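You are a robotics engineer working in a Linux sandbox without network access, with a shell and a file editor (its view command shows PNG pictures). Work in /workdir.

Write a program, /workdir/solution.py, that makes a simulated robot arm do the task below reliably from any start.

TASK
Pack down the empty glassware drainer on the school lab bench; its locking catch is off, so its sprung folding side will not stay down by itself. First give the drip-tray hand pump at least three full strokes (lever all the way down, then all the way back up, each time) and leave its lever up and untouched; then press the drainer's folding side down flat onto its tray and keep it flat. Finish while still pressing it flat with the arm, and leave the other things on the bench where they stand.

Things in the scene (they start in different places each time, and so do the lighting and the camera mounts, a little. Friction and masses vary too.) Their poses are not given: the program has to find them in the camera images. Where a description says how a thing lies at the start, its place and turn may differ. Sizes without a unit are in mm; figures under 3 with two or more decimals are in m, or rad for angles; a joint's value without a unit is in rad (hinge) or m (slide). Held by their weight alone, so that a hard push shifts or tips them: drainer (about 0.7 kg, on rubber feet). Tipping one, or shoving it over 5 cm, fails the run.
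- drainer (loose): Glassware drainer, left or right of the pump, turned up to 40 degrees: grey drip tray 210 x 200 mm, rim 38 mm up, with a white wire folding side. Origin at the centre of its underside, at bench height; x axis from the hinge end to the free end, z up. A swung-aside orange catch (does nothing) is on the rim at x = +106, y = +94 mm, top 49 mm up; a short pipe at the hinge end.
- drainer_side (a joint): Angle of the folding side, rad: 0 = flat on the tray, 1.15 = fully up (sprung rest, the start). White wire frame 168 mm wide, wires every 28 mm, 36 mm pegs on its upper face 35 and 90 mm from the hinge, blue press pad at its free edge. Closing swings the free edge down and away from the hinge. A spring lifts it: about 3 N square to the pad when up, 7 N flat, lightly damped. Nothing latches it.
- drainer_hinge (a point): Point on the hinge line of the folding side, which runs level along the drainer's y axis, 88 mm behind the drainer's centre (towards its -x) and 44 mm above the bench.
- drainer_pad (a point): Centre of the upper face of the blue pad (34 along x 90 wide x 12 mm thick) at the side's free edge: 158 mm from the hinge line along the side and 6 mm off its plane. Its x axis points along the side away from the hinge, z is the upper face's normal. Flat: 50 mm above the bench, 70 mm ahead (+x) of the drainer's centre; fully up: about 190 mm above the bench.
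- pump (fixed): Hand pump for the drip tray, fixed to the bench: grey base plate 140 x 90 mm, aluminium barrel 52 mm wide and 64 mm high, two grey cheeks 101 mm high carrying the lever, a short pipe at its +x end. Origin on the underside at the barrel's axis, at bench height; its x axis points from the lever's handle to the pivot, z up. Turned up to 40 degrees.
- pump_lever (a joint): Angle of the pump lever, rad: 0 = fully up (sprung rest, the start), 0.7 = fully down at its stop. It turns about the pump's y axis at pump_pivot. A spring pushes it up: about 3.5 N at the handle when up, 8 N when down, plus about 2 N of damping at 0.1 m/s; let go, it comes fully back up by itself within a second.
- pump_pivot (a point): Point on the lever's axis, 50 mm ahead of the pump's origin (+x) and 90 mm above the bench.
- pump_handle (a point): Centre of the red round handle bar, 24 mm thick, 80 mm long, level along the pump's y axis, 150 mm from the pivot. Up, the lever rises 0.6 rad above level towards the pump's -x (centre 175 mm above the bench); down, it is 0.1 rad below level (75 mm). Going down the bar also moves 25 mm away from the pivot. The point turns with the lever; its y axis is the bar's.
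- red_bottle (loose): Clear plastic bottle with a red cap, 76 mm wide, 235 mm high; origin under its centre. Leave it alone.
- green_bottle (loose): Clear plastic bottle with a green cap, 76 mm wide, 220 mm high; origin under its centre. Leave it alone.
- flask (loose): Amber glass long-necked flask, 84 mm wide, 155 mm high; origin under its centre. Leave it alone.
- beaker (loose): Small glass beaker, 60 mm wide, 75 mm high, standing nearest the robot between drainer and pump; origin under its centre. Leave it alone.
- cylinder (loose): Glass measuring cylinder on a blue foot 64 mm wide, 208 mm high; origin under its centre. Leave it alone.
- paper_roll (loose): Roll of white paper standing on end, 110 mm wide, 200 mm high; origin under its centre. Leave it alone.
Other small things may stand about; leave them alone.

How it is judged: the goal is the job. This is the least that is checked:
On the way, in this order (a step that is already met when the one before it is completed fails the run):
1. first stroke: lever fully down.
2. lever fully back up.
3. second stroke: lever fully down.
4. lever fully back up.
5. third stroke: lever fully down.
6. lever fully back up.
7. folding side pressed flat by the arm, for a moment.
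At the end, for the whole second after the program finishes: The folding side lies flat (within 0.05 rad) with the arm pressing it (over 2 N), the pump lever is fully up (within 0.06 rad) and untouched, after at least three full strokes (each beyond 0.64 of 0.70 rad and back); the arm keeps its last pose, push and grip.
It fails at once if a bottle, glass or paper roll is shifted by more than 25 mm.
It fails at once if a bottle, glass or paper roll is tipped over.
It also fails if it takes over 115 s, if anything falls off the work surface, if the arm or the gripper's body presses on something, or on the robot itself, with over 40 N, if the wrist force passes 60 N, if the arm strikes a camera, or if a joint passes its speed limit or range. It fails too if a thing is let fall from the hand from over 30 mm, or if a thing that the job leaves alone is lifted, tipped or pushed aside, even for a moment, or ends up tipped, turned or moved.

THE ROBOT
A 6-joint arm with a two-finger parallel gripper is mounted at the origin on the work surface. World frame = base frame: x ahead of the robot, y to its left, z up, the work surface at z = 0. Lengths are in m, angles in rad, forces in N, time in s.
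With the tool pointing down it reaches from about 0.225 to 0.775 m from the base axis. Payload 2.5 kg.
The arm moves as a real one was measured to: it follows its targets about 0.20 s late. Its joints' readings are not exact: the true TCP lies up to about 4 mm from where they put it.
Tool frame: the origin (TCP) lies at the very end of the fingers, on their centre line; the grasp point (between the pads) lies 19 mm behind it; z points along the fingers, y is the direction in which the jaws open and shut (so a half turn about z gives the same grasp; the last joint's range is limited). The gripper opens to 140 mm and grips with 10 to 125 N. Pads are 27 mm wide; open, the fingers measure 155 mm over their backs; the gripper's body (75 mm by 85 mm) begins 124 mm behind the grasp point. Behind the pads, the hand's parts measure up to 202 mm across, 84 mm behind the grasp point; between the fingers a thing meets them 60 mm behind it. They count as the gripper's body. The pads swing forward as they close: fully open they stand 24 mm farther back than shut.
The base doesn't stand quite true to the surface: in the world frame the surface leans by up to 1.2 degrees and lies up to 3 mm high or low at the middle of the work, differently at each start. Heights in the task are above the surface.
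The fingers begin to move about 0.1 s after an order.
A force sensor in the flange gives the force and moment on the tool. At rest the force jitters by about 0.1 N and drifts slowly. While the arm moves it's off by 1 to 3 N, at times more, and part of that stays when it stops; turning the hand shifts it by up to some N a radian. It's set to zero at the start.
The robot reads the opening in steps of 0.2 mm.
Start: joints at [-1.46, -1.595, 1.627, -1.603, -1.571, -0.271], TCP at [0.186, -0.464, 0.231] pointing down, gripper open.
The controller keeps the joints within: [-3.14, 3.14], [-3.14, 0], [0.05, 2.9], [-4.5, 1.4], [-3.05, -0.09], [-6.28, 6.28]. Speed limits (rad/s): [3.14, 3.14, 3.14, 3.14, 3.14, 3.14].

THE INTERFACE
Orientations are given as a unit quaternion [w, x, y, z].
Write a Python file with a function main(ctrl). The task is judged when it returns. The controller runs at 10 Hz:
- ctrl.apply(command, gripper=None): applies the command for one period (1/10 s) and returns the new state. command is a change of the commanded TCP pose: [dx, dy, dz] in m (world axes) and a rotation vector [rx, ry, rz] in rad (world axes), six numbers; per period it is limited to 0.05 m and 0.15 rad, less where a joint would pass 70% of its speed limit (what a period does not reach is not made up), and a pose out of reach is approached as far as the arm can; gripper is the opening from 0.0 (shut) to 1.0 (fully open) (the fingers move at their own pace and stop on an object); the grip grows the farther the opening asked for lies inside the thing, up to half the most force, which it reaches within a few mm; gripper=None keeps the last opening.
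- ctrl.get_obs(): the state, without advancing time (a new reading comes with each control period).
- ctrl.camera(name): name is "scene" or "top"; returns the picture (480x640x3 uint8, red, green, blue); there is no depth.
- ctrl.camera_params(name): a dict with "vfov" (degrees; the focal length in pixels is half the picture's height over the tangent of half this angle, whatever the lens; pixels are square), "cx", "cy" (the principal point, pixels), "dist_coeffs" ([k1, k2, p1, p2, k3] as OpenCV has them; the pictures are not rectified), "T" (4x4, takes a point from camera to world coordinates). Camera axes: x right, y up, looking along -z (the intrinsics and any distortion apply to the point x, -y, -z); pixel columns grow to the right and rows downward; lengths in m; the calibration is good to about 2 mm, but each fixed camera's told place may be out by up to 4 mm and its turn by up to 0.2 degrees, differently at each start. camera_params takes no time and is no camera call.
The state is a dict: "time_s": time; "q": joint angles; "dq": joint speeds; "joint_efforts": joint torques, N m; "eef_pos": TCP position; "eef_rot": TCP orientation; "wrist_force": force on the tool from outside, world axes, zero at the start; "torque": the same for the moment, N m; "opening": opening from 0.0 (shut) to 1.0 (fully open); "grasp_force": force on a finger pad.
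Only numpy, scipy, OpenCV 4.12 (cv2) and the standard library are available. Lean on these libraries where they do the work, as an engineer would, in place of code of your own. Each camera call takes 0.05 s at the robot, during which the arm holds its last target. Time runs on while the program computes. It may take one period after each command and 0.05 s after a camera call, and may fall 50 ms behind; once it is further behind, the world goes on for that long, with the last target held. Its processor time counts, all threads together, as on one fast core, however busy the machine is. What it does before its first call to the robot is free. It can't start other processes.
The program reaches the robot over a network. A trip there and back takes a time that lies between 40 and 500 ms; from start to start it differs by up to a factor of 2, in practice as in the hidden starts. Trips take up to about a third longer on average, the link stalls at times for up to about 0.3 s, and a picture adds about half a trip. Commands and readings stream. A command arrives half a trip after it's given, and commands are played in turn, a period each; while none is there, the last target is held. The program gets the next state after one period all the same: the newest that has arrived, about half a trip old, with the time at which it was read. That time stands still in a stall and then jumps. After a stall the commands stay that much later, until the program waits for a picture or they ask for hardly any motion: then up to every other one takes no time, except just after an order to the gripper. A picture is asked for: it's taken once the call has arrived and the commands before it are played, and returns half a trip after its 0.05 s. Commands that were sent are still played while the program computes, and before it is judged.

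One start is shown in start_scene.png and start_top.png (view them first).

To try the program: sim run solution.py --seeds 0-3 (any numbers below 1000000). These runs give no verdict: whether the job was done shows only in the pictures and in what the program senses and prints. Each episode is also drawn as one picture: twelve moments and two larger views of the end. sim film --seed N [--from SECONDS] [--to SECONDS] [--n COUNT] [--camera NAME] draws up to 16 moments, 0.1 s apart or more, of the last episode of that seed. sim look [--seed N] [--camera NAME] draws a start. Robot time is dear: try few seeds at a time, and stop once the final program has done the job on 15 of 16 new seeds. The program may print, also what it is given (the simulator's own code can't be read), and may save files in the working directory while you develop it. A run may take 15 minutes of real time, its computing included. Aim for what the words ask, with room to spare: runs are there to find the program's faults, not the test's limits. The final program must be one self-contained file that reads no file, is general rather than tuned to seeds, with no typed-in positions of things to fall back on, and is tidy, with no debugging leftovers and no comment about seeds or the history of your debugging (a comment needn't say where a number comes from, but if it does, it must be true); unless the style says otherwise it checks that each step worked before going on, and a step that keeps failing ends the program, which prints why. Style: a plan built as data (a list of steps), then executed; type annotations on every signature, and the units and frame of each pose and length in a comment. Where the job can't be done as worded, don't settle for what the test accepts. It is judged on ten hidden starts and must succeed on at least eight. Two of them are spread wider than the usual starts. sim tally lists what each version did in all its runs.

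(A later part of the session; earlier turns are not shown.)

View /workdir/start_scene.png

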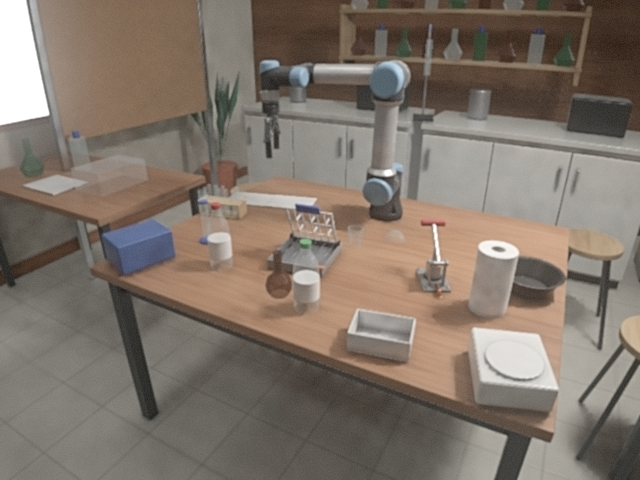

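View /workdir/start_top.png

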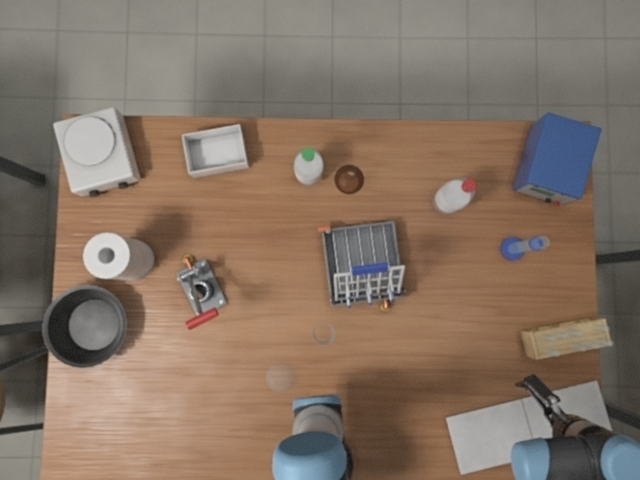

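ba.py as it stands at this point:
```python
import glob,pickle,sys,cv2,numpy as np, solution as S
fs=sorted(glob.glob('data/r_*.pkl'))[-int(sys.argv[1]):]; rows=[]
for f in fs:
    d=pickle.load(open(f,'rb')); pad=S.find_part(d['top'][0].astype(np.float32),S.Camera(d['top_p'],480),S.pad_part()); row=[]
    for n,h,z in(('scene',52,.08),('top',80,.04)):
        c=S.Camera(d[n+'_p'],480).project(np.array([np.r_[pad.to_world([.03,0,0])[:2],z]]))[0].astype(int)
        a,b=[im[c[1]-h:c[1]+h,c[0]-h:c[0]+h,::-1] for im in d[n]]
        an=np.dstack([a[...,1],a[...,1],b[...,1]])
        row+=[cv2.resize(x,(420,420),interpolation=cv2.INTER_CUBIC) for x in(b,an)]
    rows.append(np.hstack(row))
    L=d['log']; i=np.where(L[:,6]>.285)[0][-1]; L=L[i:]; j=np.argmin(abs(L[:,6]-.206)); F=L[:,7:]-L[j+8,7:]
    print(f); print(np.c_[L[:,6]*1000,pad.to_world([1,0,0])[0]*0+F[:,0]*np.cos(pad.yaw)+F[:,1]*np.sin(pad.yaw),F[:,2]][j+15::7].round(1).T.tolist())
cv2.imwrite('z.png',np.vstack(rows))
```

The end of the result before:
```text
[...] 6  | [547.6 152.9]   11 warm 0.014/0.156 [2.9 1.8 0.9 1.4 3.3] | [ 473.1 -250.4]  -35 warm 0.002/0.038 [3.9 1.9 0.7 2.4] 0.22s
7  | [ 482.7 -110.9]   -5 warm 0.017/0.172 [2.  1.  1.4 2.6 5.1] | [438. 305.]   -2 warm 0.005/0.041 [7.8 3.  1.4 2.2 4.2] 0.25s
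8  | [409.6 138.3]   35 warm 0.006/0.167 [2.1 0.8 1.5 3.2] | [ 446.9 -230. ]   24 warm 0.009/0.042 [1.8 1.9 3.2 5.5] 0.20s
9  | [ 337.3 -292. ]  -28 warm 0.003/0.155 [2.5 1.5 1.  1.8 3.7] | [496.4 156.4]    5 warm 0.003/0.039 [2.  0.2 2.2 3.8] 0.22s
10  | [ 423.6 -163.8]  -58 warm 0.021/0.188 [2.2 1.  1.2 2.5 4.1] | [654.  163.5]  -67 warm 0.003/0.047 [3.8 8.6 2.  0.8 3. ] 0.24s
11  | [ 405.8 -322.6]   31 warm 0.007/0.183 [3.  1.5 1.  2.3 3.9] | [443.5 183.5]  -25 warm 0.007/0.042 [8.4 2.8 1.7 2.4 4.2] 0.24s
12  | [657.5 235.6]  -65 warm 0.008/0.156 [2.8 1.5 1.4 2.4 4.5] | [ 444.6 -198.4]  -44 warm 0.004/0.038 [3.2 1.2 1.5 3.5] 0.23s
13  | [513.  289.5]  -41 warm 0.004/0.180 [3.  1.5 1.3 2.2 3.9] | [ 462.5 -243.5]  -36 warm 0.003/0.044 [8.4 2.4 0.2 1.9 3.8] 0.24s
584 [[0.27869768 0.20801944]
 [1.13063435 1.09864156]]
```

```bash
cd /workdir; cat solution.py wrap.txt > dev.py; sim run dev.py --seeds 111,147,170,126; python3 ba.py 4
cat > df.py <<'E'
import glob,pickle,sys,cv2,numpy as np
ims=[]
for f in sorted(glob.glob('data/r_*.pkl'))[-int(sys.argv[1]):]:
    d=pickle.load(open(f,'rb')); row=[]
    for n,s in(('top',np.s_[100:400,20:620]),('scene',np.s_[140:440,40:640])):
        a,b=[i[s][...,1] for i in d[n]]; row.append(cv2.resize(np.dstack([a,a,b]),None,fx=1.5,fy=1.5,interpolation=cv2.INTER_CUBIC))
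    ims.append(np.hstack(row))
cv2.imwrite('z1.png',np.vstack(ims))
E
python3 df.py 4
```

View /workdir/z.png

View /workdir/z1.png

```bash
cd /workdir; cat solution.py - > fault.py <<'E'

_find=find_part; _n=[0]
def find_part(picture,camera,part):
    p=_find(picture,camera,part); _n[0]+=1
    if _n[0]==1: p.position=p.to_world(np.array([-.05,0,0]))
    return p
_pts=Arm.press_to_stop; _k=[0]
def _p(self,depth):
    _k[0]+=1
    if _k[0]==4: raise StepFailed("injected")
    return _pts(self,depth)
Arm.press_to_stop=_p
E
sim run fault.py --seeds 5
```

```text
seed 111: ran (68.48 s, 0.16 s of it while the program computed)
  peaks (forces smoothed over 0.04 s; joint_speed as a share of its limit): {'wrist_N': 17.32, 'joint_speed': 0.43}
  printed:
      0.9 s: locate the pump and the drainer
      handle at [ 0.569 -0.383  0.175] m, turned 44 degrees
      pad at [0.513 0.112 0.191] m, turned 18 degrees
      0.9 s: touch the pump handle
      handle felt +8.5 mm from its nominal height
     11.3 s: first stroke
      stop felt 99.9 mm down, spring 8.3 N
      push just below rest 3.1 N
     23.4 s: second stroke
      stop felt 99.9 mm down, spring 8.4 N
      push just below rest 3.3 N
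     33.1 s: third stroke
      stop felt 99.9 mm down, spring 8.3 N
      push just below rest 2.9 N
     42.9 s: fold the side flat
      stop felt +3.7 mm from its nominal height, spring 6.6 N
     63.0 s: hold the side flat
      holding with 13.1 N
    Done: three full strokes, the lever is up and the side is held flat.
    data/r_1799220783611461140.pkl
seed 147: ran (75.43 s, 0.15 s of it while the program computed)
  peaks (forces smoothed over 0.04 s; joint_speed as a share of its limit): {'wrist_N': 21.24, 'joint_speed': 0.38}
  printed:
      1.1 s: locate the pump and the drainer
      handle at [0.452 0.136 0.175] m, turned 32 degrees
      pad at [ 0.619 -0.308  0.191] m, turned 19 degrees
      1.1 s: touch the pump handle
      handle felt +1.2 mm from its nominal height
     15.7 s: first stroke
      stop felt 100.5 mm down, spring 8.4 N
      push just below rest 3.2 N
     28.9 s: second stroke
      stop felt 100.6 mm down, spring 8.6 N
      push just below rest 3.2 N
     39.8 s: third stroke
      stop felt 100.6 mm down, spring 8.2 N
      push just below rest 3.1 N
     49.9 s: fold the side flat
      stop felt +4.2 mm from its nominal height, spring 7.0 N
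     71.1 s: hold the side flat
      holding with 14.7 N
    Done: three full strokes, the lever is up and the side is held flat.
    data/r_1799220781625126127.pkl
seed 170: ran (75.24 s, 0.18 s of it while the program computed)
  peaks (forces smoothed over 0.04 s; joint_speed as a share of its limit): {'wrist_N': 22.91, 'joint_speed': 0.4}
  printed:
      1.0 s: locate the pump and the drainer
      handle at [0.471 0.374 0.175] m, turned -32 degrees
      pad at [ 0.511 -0.135  0.191] m, turned 41 degrees
      1.0 s: touch the pump handle
      handle felt +2.6 mm from its nominal height
     15.9 s: first stroke
      stop felt 100.2 mm down, spring 8.4 N
      push just below rest 3.0 N
     28.1 s: second stroke
      stop felt 100.3 mm down, spring 8.6 N
      push just below rest 3.0 N
     37.7 s: third stroke
      stop felt 100.3 mm down, spring 8.4 N
      push just below rest 3.3 N
     47.5 s: fold the side flat
      stop felt +1.7 mm from its nominal height, spring 6.6 N
     69.5 s: hold the side flat
      holding with 13.1 N
    Done: three full strokes, the lever is up and the side is held flat.
    data/r_1799220791207552622.pkl
seed 126: ran (74.03 s, 0.14 s of it while the program computed)
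  peaks (forces smoothed over 0.04 s; joint_speed as a share of its limit): {'wrist_N': 19.25, 'joint_speed': 0.32}
  printed:
      0.8 s: locate the pump and the drainer
      handle at [ 0.625 -0.17   0.175] m, turned 61 degrees
      pad at [0.415 0.332 0.191] m, turned 64 degrees
      0.8 s: touch the pump handle
      handle felt +5.7 mm from its nominal height
     13.1 s: first stroke
      stop felt 100.2 mm down, spring 8.3 N
      push just below rest 3.0 N
     25.4 s: second stroke
      stop felt 100.2 mm down, spring 8.7 N
      push just below rest 3.4 N
     35.3 s: third stroke
      stop felt 100.2 mm down, spring 8.6 N
      push just below rest 3.3 N
     45.2 s: fold the side flat
      stop felt -3.0 mm from its nominal height, spring 7.6 N
     68.5 s: hold the side flat
      holding with 14.4 N
    Done: three full strokes, the lever is up and the side is held flat.
    data/r_1799220786167879621.pkl
seed 111 drawn, picture: /workdir/pics/film_24_111.png
seed 126 drawn, picture: /workdir/pics/film_24_126.png
seed 147 drawn, picture: /workdir/pics/film_24_147.png
seed 170 drawn, picture: /workdir/pics/film_24_170.png
4 run
data/r_1799220781625126127.pkl
[[184.7, 160.0, 132.4, 102.6, 79.7, 67.7, 65.1, 64.0, 62.9, 61.9, 61.1, 60.1, 59.2, 58.2, 57.2, 56.2, 55.3, 54.4, 54.1, 54.0], [1.2, 2.4, 4.3, 6.9, 7.8, 7.0, 6.8, 7.3, 8.0, 8.4, 8.8, 8.9, 9.4, 9.7, 10.0, 10.0, 10.4, 9.7, 8.2, 7.6], [3.6, 5.0, 5.7, 5.8, 5.9, 5.2, 5.0, 5.2, 5.2, 4.9, 5.1, 5.3, 5.3, 5.3, 5.5, 5.4, 5.5, 6.8, 11.7, 12.9]]
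data/r_1799220783611461140.pkl
[[182.1, 158.6, 128.8, 101.2, 78.1, 66.4, 64.8, 63.7, 62.5, 61.3, 60.1, 59.1, 58.0, 56.9, 55.8, 54.9, 53.9, 53.5, 53.4, 53.4, 53.6], [1.5, 2.6, 4.6, 6.8, 6.5, 5.4, 5.1, 5.6, 6.2, 6.5, 7.3, 7.3, 7.7, 8.1, 8.3, 8.4, 8.3, 5.3, 5.2, 5.2, 6.1], [3.1, 3.7, 4.6, 5.0, 4.3, 4.1, 3.8, 4.0, 4.1, 4.3, 4.5, 4.3, 4.7, 4.8, 4.5, 4.8, 6.1, 12.7, 12.6, 12.8, 10.4]]
data/r_1799220786167879621.pkl
[[186.1, 163.4, 134.2, 104.6, 81.3, 67.7, 65.0, 64.1, 62.9, 61.6, 60.3, 59.1, 57.8, 56.6, 55.2, 53.9, 52.7, 51.4, 50.2, 49.0, 47.8, 46.9, 46.6, 46.6, 46.8, 46.8], [-1.1, 0.4, 2.0, 4.5, 5.6, 6.2, 6.6, 6.4, 6.8, 6.8, 7.2, 6.9, 7.2, 7.3, 7.8, 8.0, 8.4, 7.5, 7.7, 8.0, 8.3, 6.2, 4.4, 4.5, 5.6, 5.7], [4.9, 6.2, 7.3, 7.9, 7.4, 7.5, 7.3, 7.2, 7.4, 7.3, 7.0, 7.1, 6.9, 6.9, 7.5, 7.0, 7.2, 7.4, 7.5, 7.4, 7.5, 13.5, 17.6, 17.6, 14.4, 14.1]]
data/r_1799220791207552622.pkl
[[184.7, 163.4, 138.4, 110.0, 85.5, 68.7, 64.5, 64.1, 62.8, 61.6, 60.4, 59.3, 58.2, 57.1, 56.2, 55.1, 54.1, 53.0, 52.0, 51.4, 51.4, 51.4, 51.6], [2.0, 3.1, 4.7, 6.4, 7.6, 5.8, 5.8, 5.9, 6.5, 7.0, 7.3, 7.7, 7.9, 8.7, 8.6, 8.9, 9.2, 9.5, 9.6, 7.9, 7.8, 8.0, 8.4], [2.8, 3.8, 5.1, 5.8, 5.6, 4.7, 4.7, 4.9, 5.2, 4.9, 5.0, 4.9, 4.9, 5.0, 4.8, 4.7, 5.2, 5.9, 5.9, 13.9, 14.5, 14.2, 11.2]]
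```

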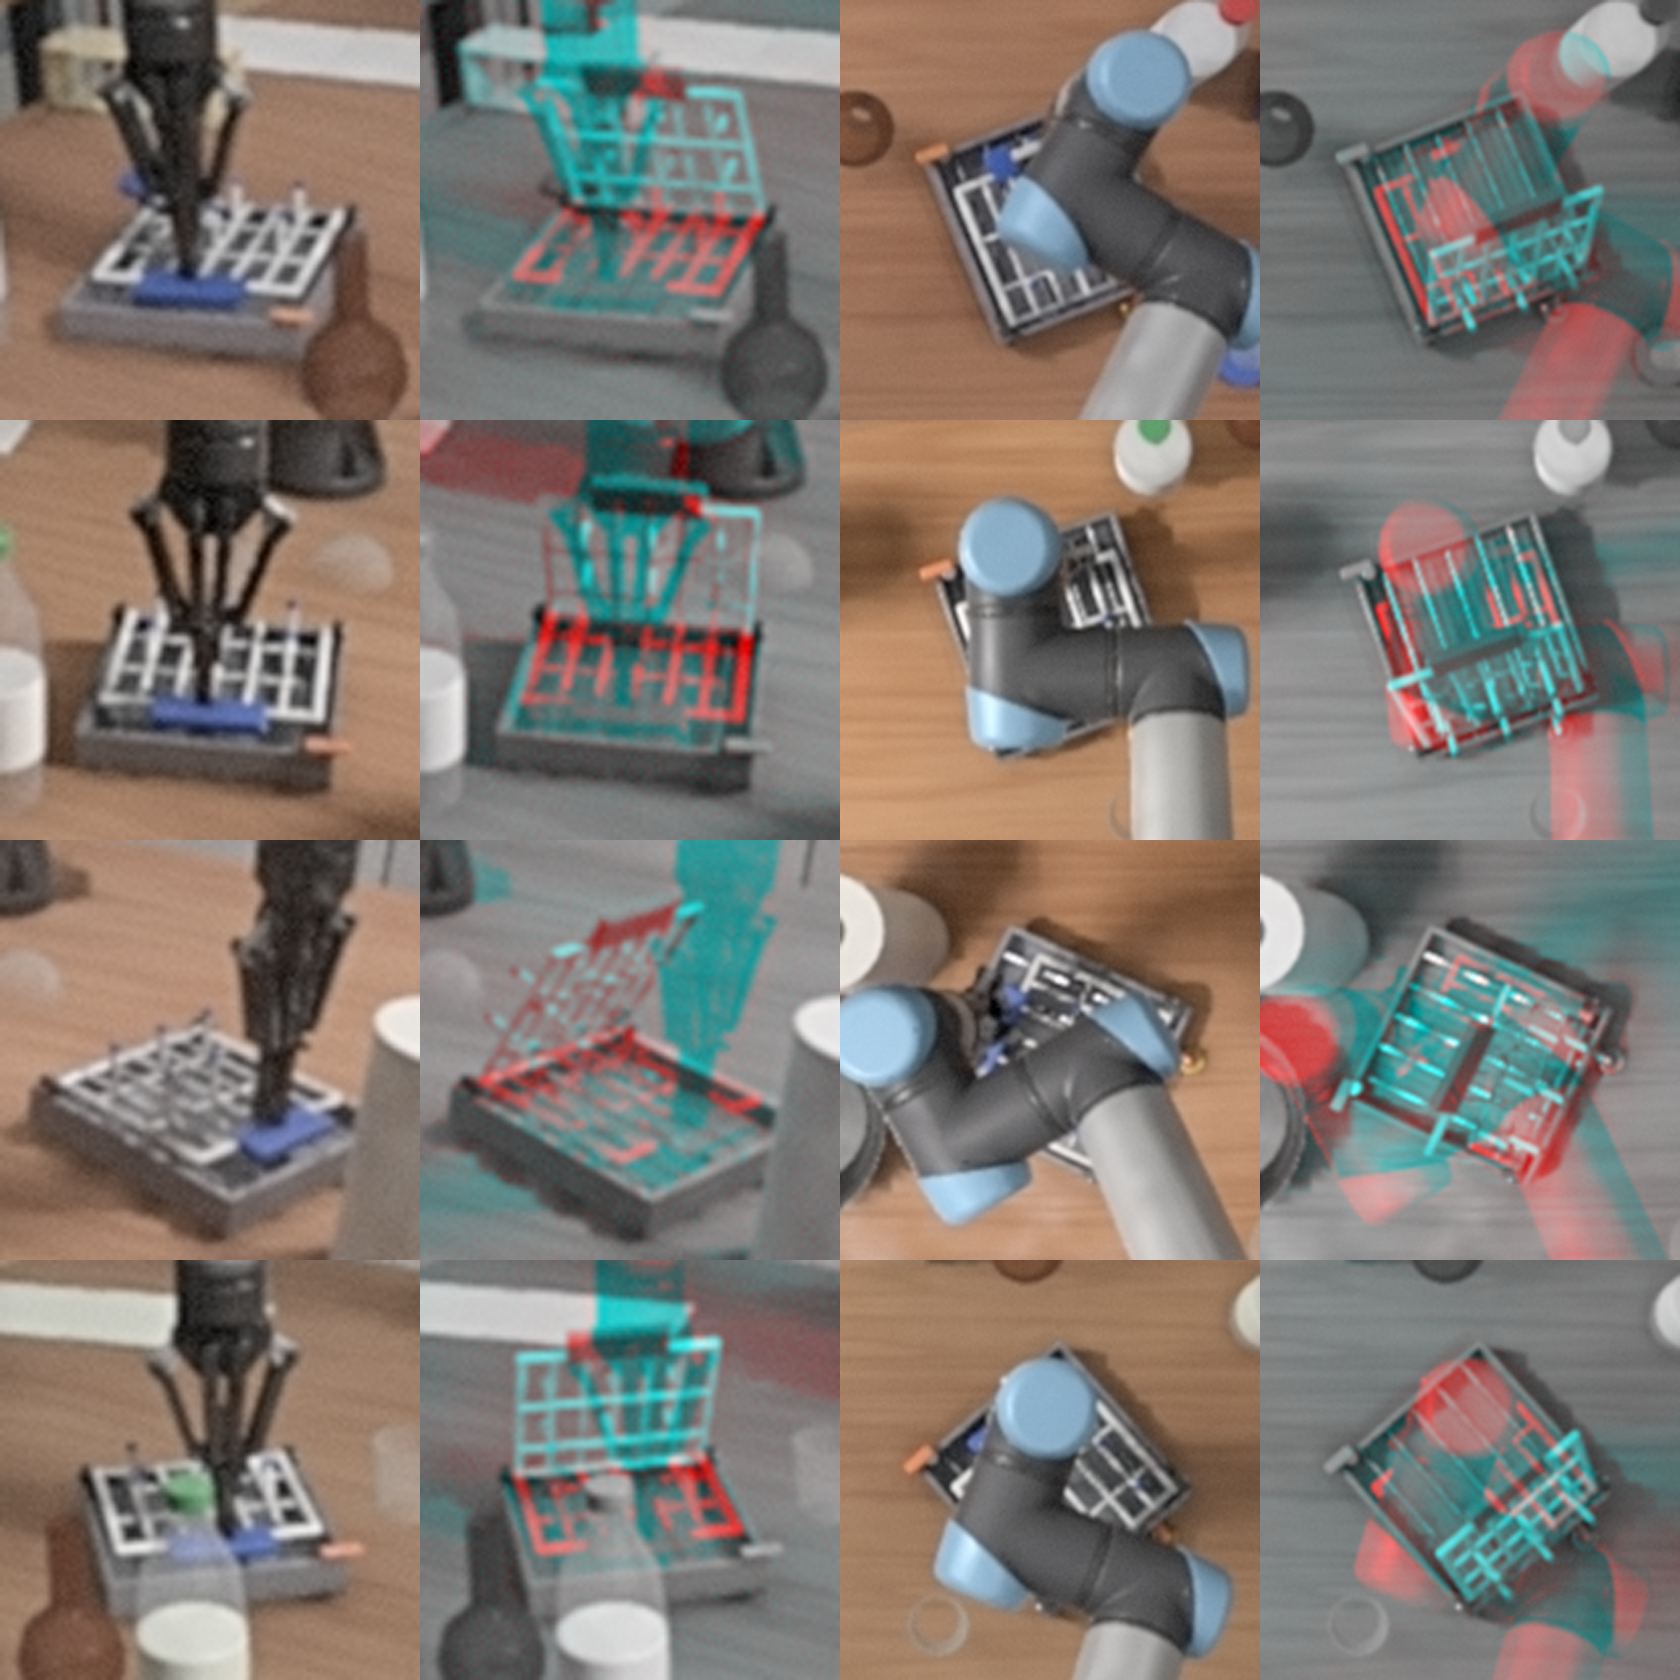

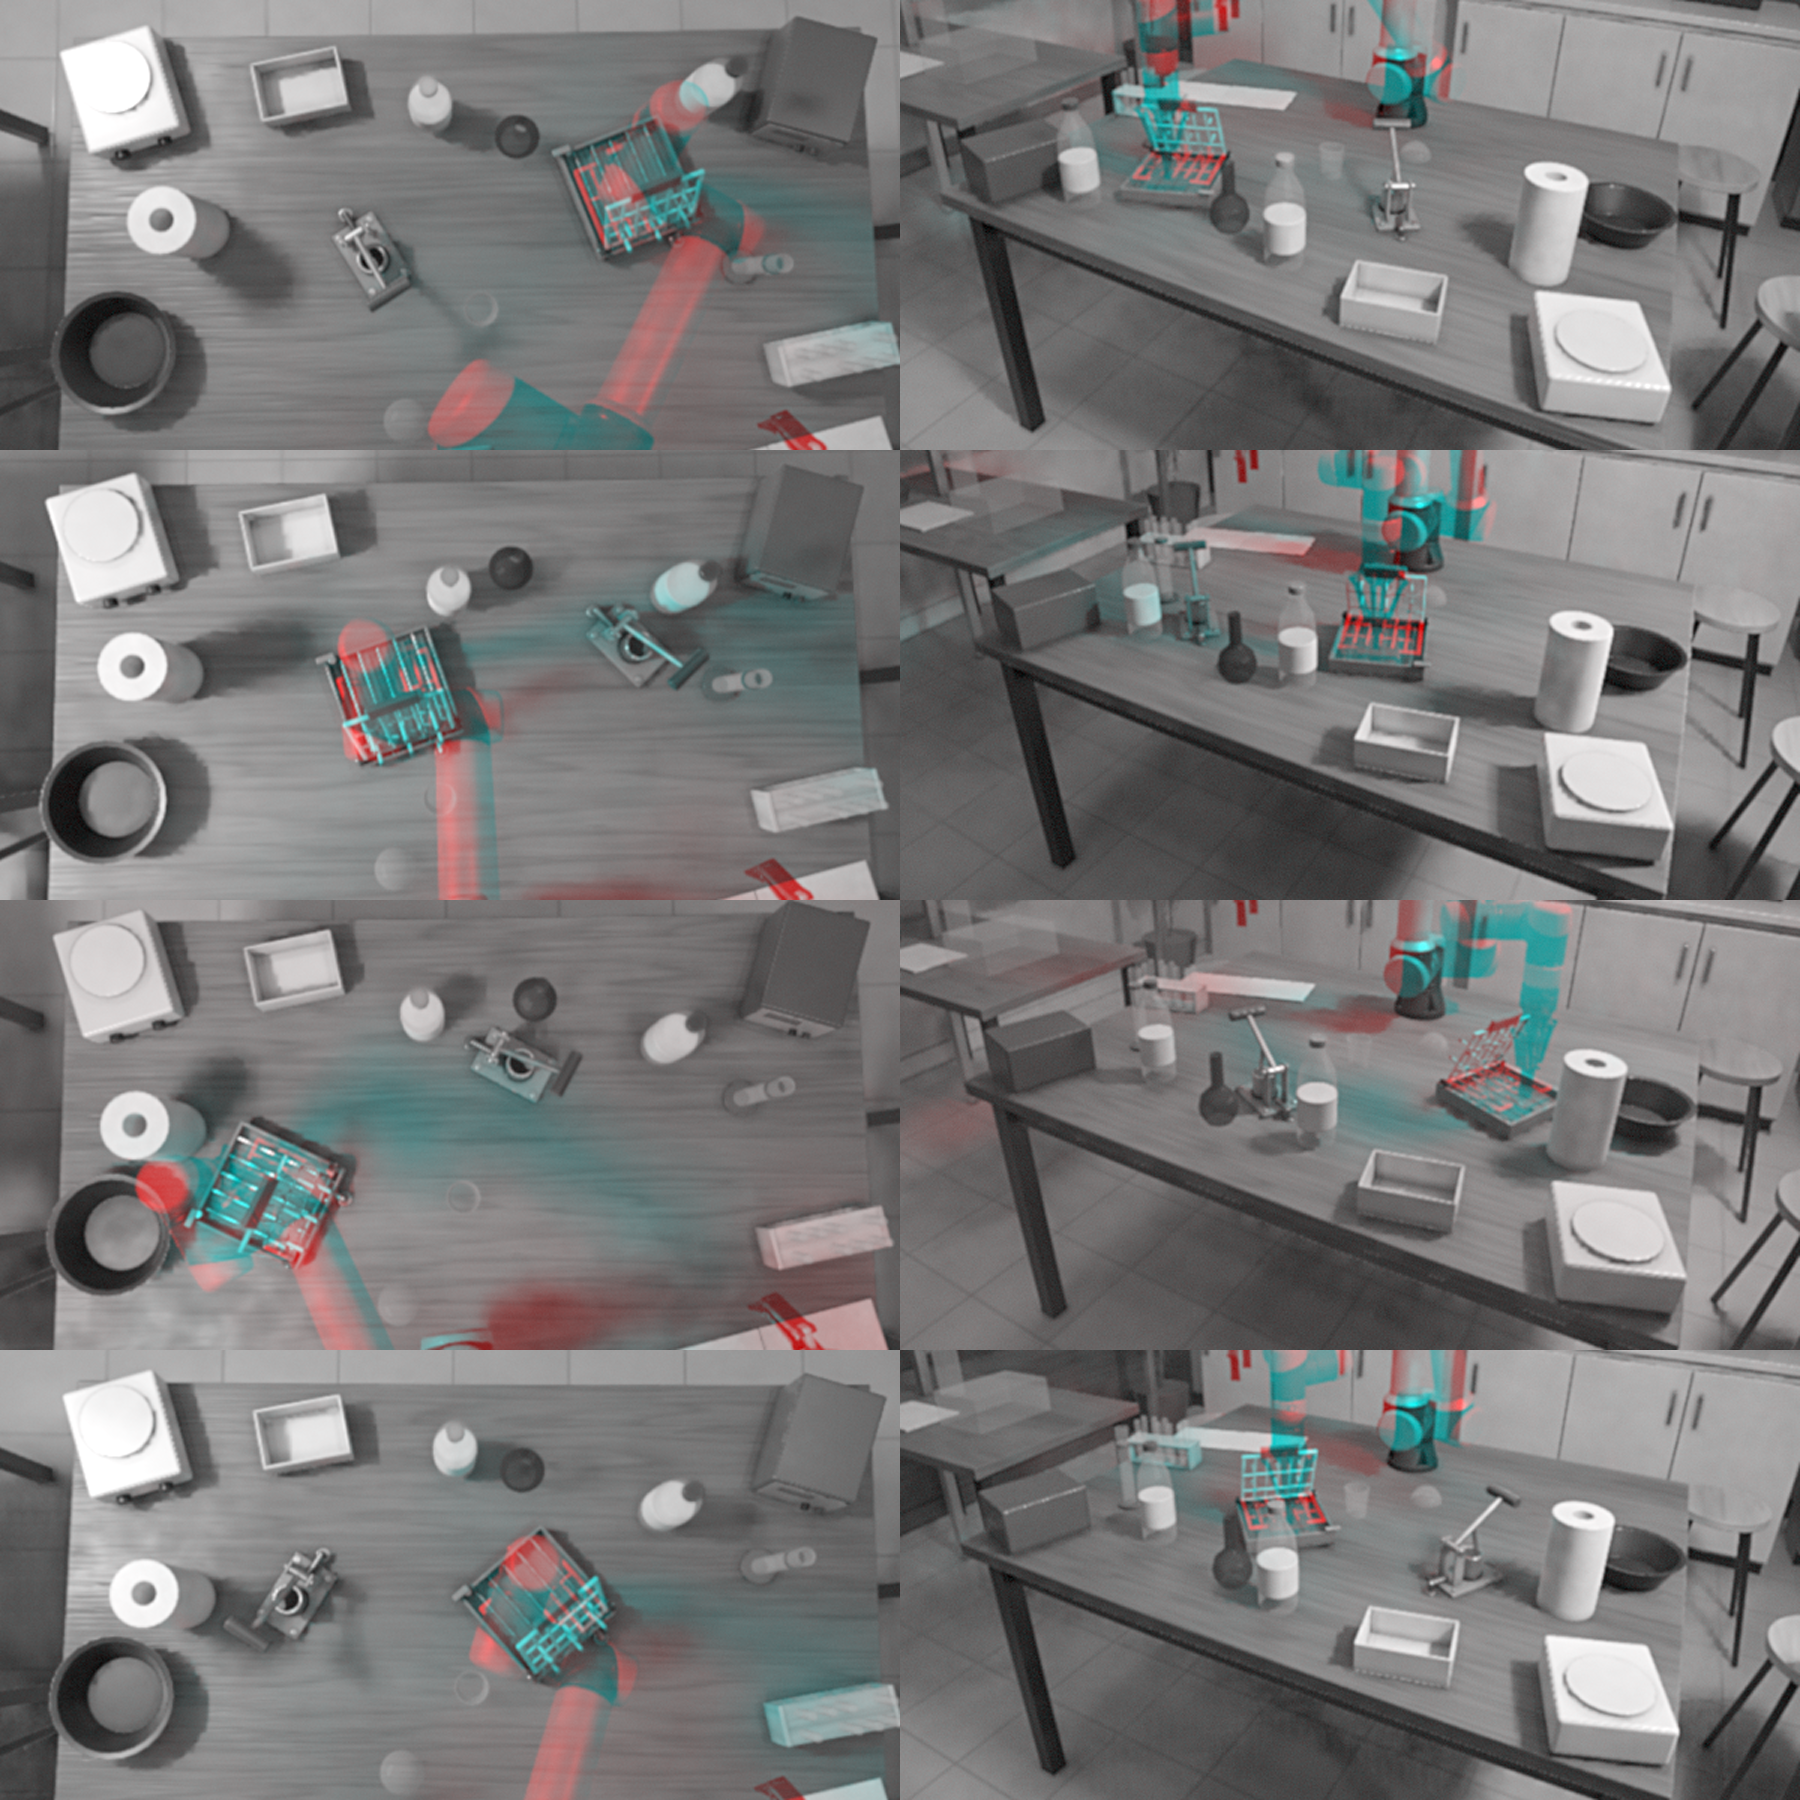

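```text
seed 5: stopped at 115.01 s: out of time (115.01 s, 0.45 s of it while the program computed)
  peaks (forces smoothed over 0.04 s; joint_speed as a share of its limit): {'wrist_N': 19.05, 'joint_speed': 0.23}
  printed:
      0.0 s: locate the pump and the drainer
      handle at [0.588 0.26  0.175] m, turned -51 degrees
      pad at [ 0.475 -0.279  0.191] m, turned -32 degrees
      0.0 s: touch the pump handle
      failed: the fingertips missed the handle
     14.0 s: touch the pump handle
      handle at [0.619 0.221 0.175] m, turned -51 degrees
      pad at [ 0.475 -0.279  0.191] m, turned -32 degrees
      handle felt +5.5 mm from its nominal height
     37.2 s: first stroke
      stop felt 99.9 mm down, spring 8.6 N
      push just below rest 3.2 N
     49.2 s: second stroke
      stop felt 99.9 mm down, spring 8.4 N
      push just below rest 3.4 N
     58.9 s: third stroke
      stop felt 99.9 mm down, spring 8.6 N
      push just below rest 3.0 N
     68.7 s: fold the side flat
      failed: injected
     80.7 s: fold the side flat
      handle at [0.619 0.221 0.175] m, turned -51 degrees
      pad at [ 0.475 -0.279  0.191] m, turned -32 degrees
      stop felt -4.3 mm from its nominal height, spring 7.4 N
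    114.5 s: hold the side flat
seed 5 drawn, picture: /workdir/pics/film_25_5.png
1 run
```

```bash
cd /workdir; awk 'length>100{print FILENAME": "FNR}' solution.py; sed -n 1,250p solution.py
```

```text
"""Stroke the drip-tray pump three times, then fold the drainer's side flat and hold it.

The red handle and the blue pad are found by fitting their outlines in the top camera.
Both are pushed with the shut fingertips, the tool pointing down and its y axis along the
hinge. The handle's height and both end stops are found with the wrist force sensor.

Units: m, rad, N, s. "World" is the robot's base frame. A part's "own frame" has its
origin at the part's reference point (pump_handle, drainer_pad) in the sprung-up position,
z up and x along the x axis of the pump or the drainer.
"""
from __future__ import annotations

import math
from dataclasses import dataclass
from typing import Any, Callable, Iterator

import cv2
import numpy as np
from scipy.optimize import least_squares
from scipy.spatial import ConvexHull
from scipy.spatial.transform import Rotation

Array = np.ndarray
UP = np.array([0.0, 0.0, 1.0])  # unit vector, world

# Arm
PERIOD = 0.1            # s
REACH = (0.225, 0.775)  # m from the base axis
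TRAVEL_Z = 0.29         # m, world: TCP height that clears everything on the bench
TRAVEL_SPEED = 0.20     # m/s, mean
TURN_SPEED = 0.6        # rad/s, mean
APPROACH_SPEED = 0.07   # m/s, mean
TIP_HALF_WIDTH = 0.0135  # m, along tool x
HEIGHT_DOUBT = 0.014    # m, world z: bench lean and offset plus the TCP's error
CONTACT_FORCE = 1.7     # N: more than this means the fingertips touch something
SPRING_FORCE = 3.0      # N: the least that either spring gives near its end stop
STOP_FORCE = 4.0        # N on top of the spring's force: an end stop is reached
ABORT_FORCE = 35.0      # N
TOUCH_SPEED = 0.008     # m/s, downward
CREEP_SPEED = 0.004     # m/s, at most
CREEP_LEAD = 0.0012     # m, world z: how far the target may run ahead near a stop

# Pump
LEVER_LENGTH = 0.150    # m, pivot to the handle's centre
LEVER_RISE = 0.6        # rad above level when up
LEVER_TRAVEL = 0.7      # rad, up to down
PIVOT_Z = 0.090         # m above the bench
BAR_RADIUS = 0.012      # m
LEVER_CLEAR = -0.08     # rad: point of the stroke's path where the tips are off the bar
LEVER_NEARLY_UP = 0.025  # rad
STROKE_TIME = 2.4       # s, each way
STOP_TOLERANCE = 0.005  # m, world z: between the lever's expected and felt stop

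# Drainer
SIDE_UP = 1.15          # rad
SIDE_CLEAR = 1.32       # rad: point of the fold's path where the tips are off the pad
HINGE_Z = 0.044         # m above the bench
PAD_RADIUS = 0.158      # m from the hinge, along the side
PAD_OFFSET = 0.006      # m, the side's plane to the pad's upper face
FOLD_TIME = 6.0         # s
HOLD_FORCE = 6.0        # N on top of the spring's force
HOLD_STIFFNESS = 10e3   # N/m: arm and tray together

ATTEMPTS = 2            # per step


class StepFailed(Exception):
    """A step's check did not pass."""


def require(condition: bool, reason: str) -> None:
    if not condition:
        raise StepFailed(reason)


# ---------------------------------------------------------------- geometry

@dataclass
class Pose:
    """A part's own frame."""

    position: Array  # m, world
    yaw: float       # rad about world z

    def to_world(self, points: Array) -> Array:
        """Points in m, from the own frame to the world."""
        return Rotation.from_euler("z", self.yaw).apply(points) + self.position


def grid(xs: Any, ys: Any, zs: Any) -> Array:
    """All combinations of the coordinates, one point a row."""
    return np.stack(np.meshgrid(xs, ys, zs), axis=-1).reshape(-1, 3)


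def lever_tip(angle: float) -> Array:
    """TCP (m, handle's own frame) that holds the lever at `angle` (rad).

    The flat tips roll over the bar: were they to drag, friction could jam the raised lever.
    """
    rise = LEVER_RISE - angle
    roll = BAR_RADIUS * (LEVER_TRAVEL / 2 - angle)
    return np.array([LEVER_LENGTH * (math.cos(LEVER_RISE) - math.cos(rise)) + roll, 0.0,
                     LEVER_LENGTH * (math.sin(rise) - math.sin(LEVER_RISE)) + BAR_RADIUS])


def pad_point(angle: float, radius: float) -> Array:
    """Point of the pad's face `radius` (m) along the side at `angle` (rad).

    In m from the hinge, in the drainer's axes.
    """
    return Rotation.from_euler("y", -angle).apply([radius, 0.0, PAD_OFFSET])


def side_tip(angle: float) -> Array:
    """TCP (m, pad's own frame) whose leading edge holds the side at `angle` (rad).

    On the way down the edge slides 10 mm towards the hinge, so that friction presses
    the drainer onto the bench rather than tipping it forward.
    """
    radius = PAD_RADIUS + float(np.interp(angle, [0.25, SIDE_UP], [-0.001, 0.009]))  # m
    return pad_point(angle, radius) - pad_point(SIDE_UP, PAD_RADIUS) - [TIP_HALF_WIDTH, 0, 0]


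# ------------------------------------------------------------------ vision

def colour_index(picture: Array, weights: tuple[float, float, float]) -> Array:
    """Weighted sum of red, green and blue, relative to the pixel's brightness."""
    return (picture @ np.float32(weights)) / (picture.sum(axis=2) + 30.0)


def warmth(picture: Array) -> Array:
    """High on the wooden bench, near zero on grey, negative on blue."""
    return colour_index(picture, (1, 0, -1))


def redness(picture: Array) -> Array:
    """High on red, low on the bench's brown."""
    return np.minimum(colour_index(picture, (1, -2, 1)), warmth(picture))


def blueness(picture: Array) -> Array:
    """High on deep blue, low on the arm's pale blue caps."""
    return np.minimum(colour_index(picture, (0, -1, 1)), -warmth(picture))


@dataclass(frozen=True)
class Part:
    """What a coloured part looks like in its sprung-up position."""

    name: str
    colour: Callable[[Array], Array]  # picture -> index that is high on the part
    levels: tuple[float, ...]         # thresholds of that index to try
    height: float                     # m, reference point above the bench
    corners: Array                    # m, own frame: their hull is the part
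    base: Array                       # m, own frame: points on the grey body below it


def handle_part() -> Part:
    height = PIVOT_Z + LEVER_LENGTH * math.sin(LEVER_RISE)  # m above the bench
    origin_x = LEVER_LENGTH * math.cos(LEVER_RISE) - 0.050  # m, own frame: pump's origin
    bar = np.array([[BAR_RADIUS * math.cos(a), y, BAR_RADIUS * math.sin(a)]
                    for a in np.linspace(0, 2 * math.pi, 16, endpoint=False)
                    for y in (-0.040, 0.040)])
    plate = grid(origin_x + np.linspace(-0.04, 0.06, 11), np.linspace(-0.035, 0.035, 8), -height)
    return Part("red pump handle", redness, (0.07, 0.09, 0.12, 0.15, 0.19), height, bar, plate)


def pad_part() -> Part:
    ahead, _, above = pad_point(SIDE_UP, PAD_RADIUS)  # m from the hinge, drainer's axes
    height = HINGE_Z + above                          # m above the bench
    box = Rotation.from_euler("y", -SIDE_UP).apply(
        grid([-0.017, 0.017], [-0.045, 0.045], [-0.012, 0.0]))
    tray = grid(0.088 - ahead + np.linspace(-0.095, 0.095, 20), np.linspace(-0.09, 0.09, 19),
                0.038 - height)
    return Part("blue drainer pad", blueness, (0.03, 0.05, 0.08, 0.11), height, box, tray)


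class Camera:
    """A fixed camera's lens and place."""

    def __init__(self, params: dict[str, Any], rows: int) -> None:
        focal = rows / 2 / math.tan(math.radians(params["vfov"]) / 2)  # pixels
        self.matrix = np.array([[focal, 0, params["cx"]], [0, focal, params["cy"]], [0, 0, 1]])
        self.distortion = np.asarray(params["dist_coeffs"], float)
        to_world = np.asarray(params["T"], float)
        self.axes = to_world[:3, :3] * [1, -1, -1]  # OpenCV's camera axes, world
        self.place = to_world[:3, 3]                # m, world

    def project(self, points: Array) -> Array:
        """Pixels of points (m, world)."""
        local = (points - self.place) @ self.axes
        return cv2.projectPoints(local, np.zeros(3), np.zeros(3), self.matrix,
                                 self.distortion)[0][:, 0]

    def at_height(self, pixel: Array, z: float) -> Array:
        """Point (m, world) seen at `pixel` that lies at height `z` (m, world)."""
        x, y = cv2.undistortPoints(pixel.reshape(1, 1, 2), self.matrix, self.distortion)[0, 0]
        ray = self.axes @ [x, y, 1.0]
        return self.place + ray * (z - self.place[2]) / ray[2]


def shape_of(moments: dict[str, float], origin: Array) -> Array:
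    """A region's centre (2 numbers) and oriented extent (3 numbers), in pixels."""
    centre = origin + np.array([moments["m10"], moments["m01"]]) / moments["m00"]
    spread = np.array([[moments["mu20"], moments["mu11"]], [moments["mu11"], moments["mu02"]]])
    values, vectors = np.linalg.eigh(spread / moments["m00"])
    extent = (vectors * np.sqrt(12 * values.clip(0))) @ vectors.T
    return np.r_[centre, extent[0, 0], math.sqrt(2) * extent[0, 1], extent[1, 1]]


def oblong_blobs(picture: Array, part: Part) -> Iterator[Array]:
    """Shapes of the oblong regions that have the part's colour and roughly its size."""
    index = part.colour(picture)
    for level in part.levels:
        count, labels, stats, _ = cv2.connectedComponentsWithStats(np.uint8(index > level))
        for label in range(1, count):
            left, top, width, height, area = stats[label]
            whole = 0 < left < index.shape[1] - width and 0 < top < index.shape[0] - height
            if not (whole and 100 <= area <= 800):
                continue
            window = np.s_[top:top + height, left:left + width]
            region = labels[window] == label
            moments = cv2.moments(np.uint8(region), binaryImage=True)
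            unevenness = math.hypot(moments["mu20"] - moments["mu02"], 2 * moments["mu11"])
            oblong = unevenness > 0.5 * (moments["mu20"] + moments["mu02"])
            distinct = np.percentile(index[window][region], 80) > level + 0.04
            if oblong and distinct:
                yield shape_of(moments, np.array([left, top]))


def fit_outline(camera: Camera, part: Part, blob: Array, yaw: float) -> tuple[Pose, float]:
    """Pose near `yaw` (rad, world) whose outline matches the blob, and the misfit in pixels."""
    seen = camera.at_height(blob[:2], part.height)  # m, world

    def pose(change: Array) -> Pose:
        """`change`: world x and y in m, yaw in rad."""
        return Pose(seen + [change[0], change[1], 0.0], yaw + change[2])

    def misfit(change: Array) -> Array:
        pixels = camera.project(pose(change).to_world(part.corners)) - blob[:2]
        outline = np.float32(pixels[ConvexHull(pixels).vertices])
        return shape_of(cv2.moments(outline), blob[:2]) - blob

    def slopes(change: Array) -> Array:
        steps = np.diag([1e-3, 1e-3, 1e-2])
        return np.array([(misfit(change + s) - misfit(change - s)) / (2 * s.sum())
                         for s in steps]).T

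    fit = least_squares(misfit, np.zeros(3), slopes, method="lm", max_nfev=6)
    return pose(fit.x), float(np.linalg.norm(fit.fun))
```

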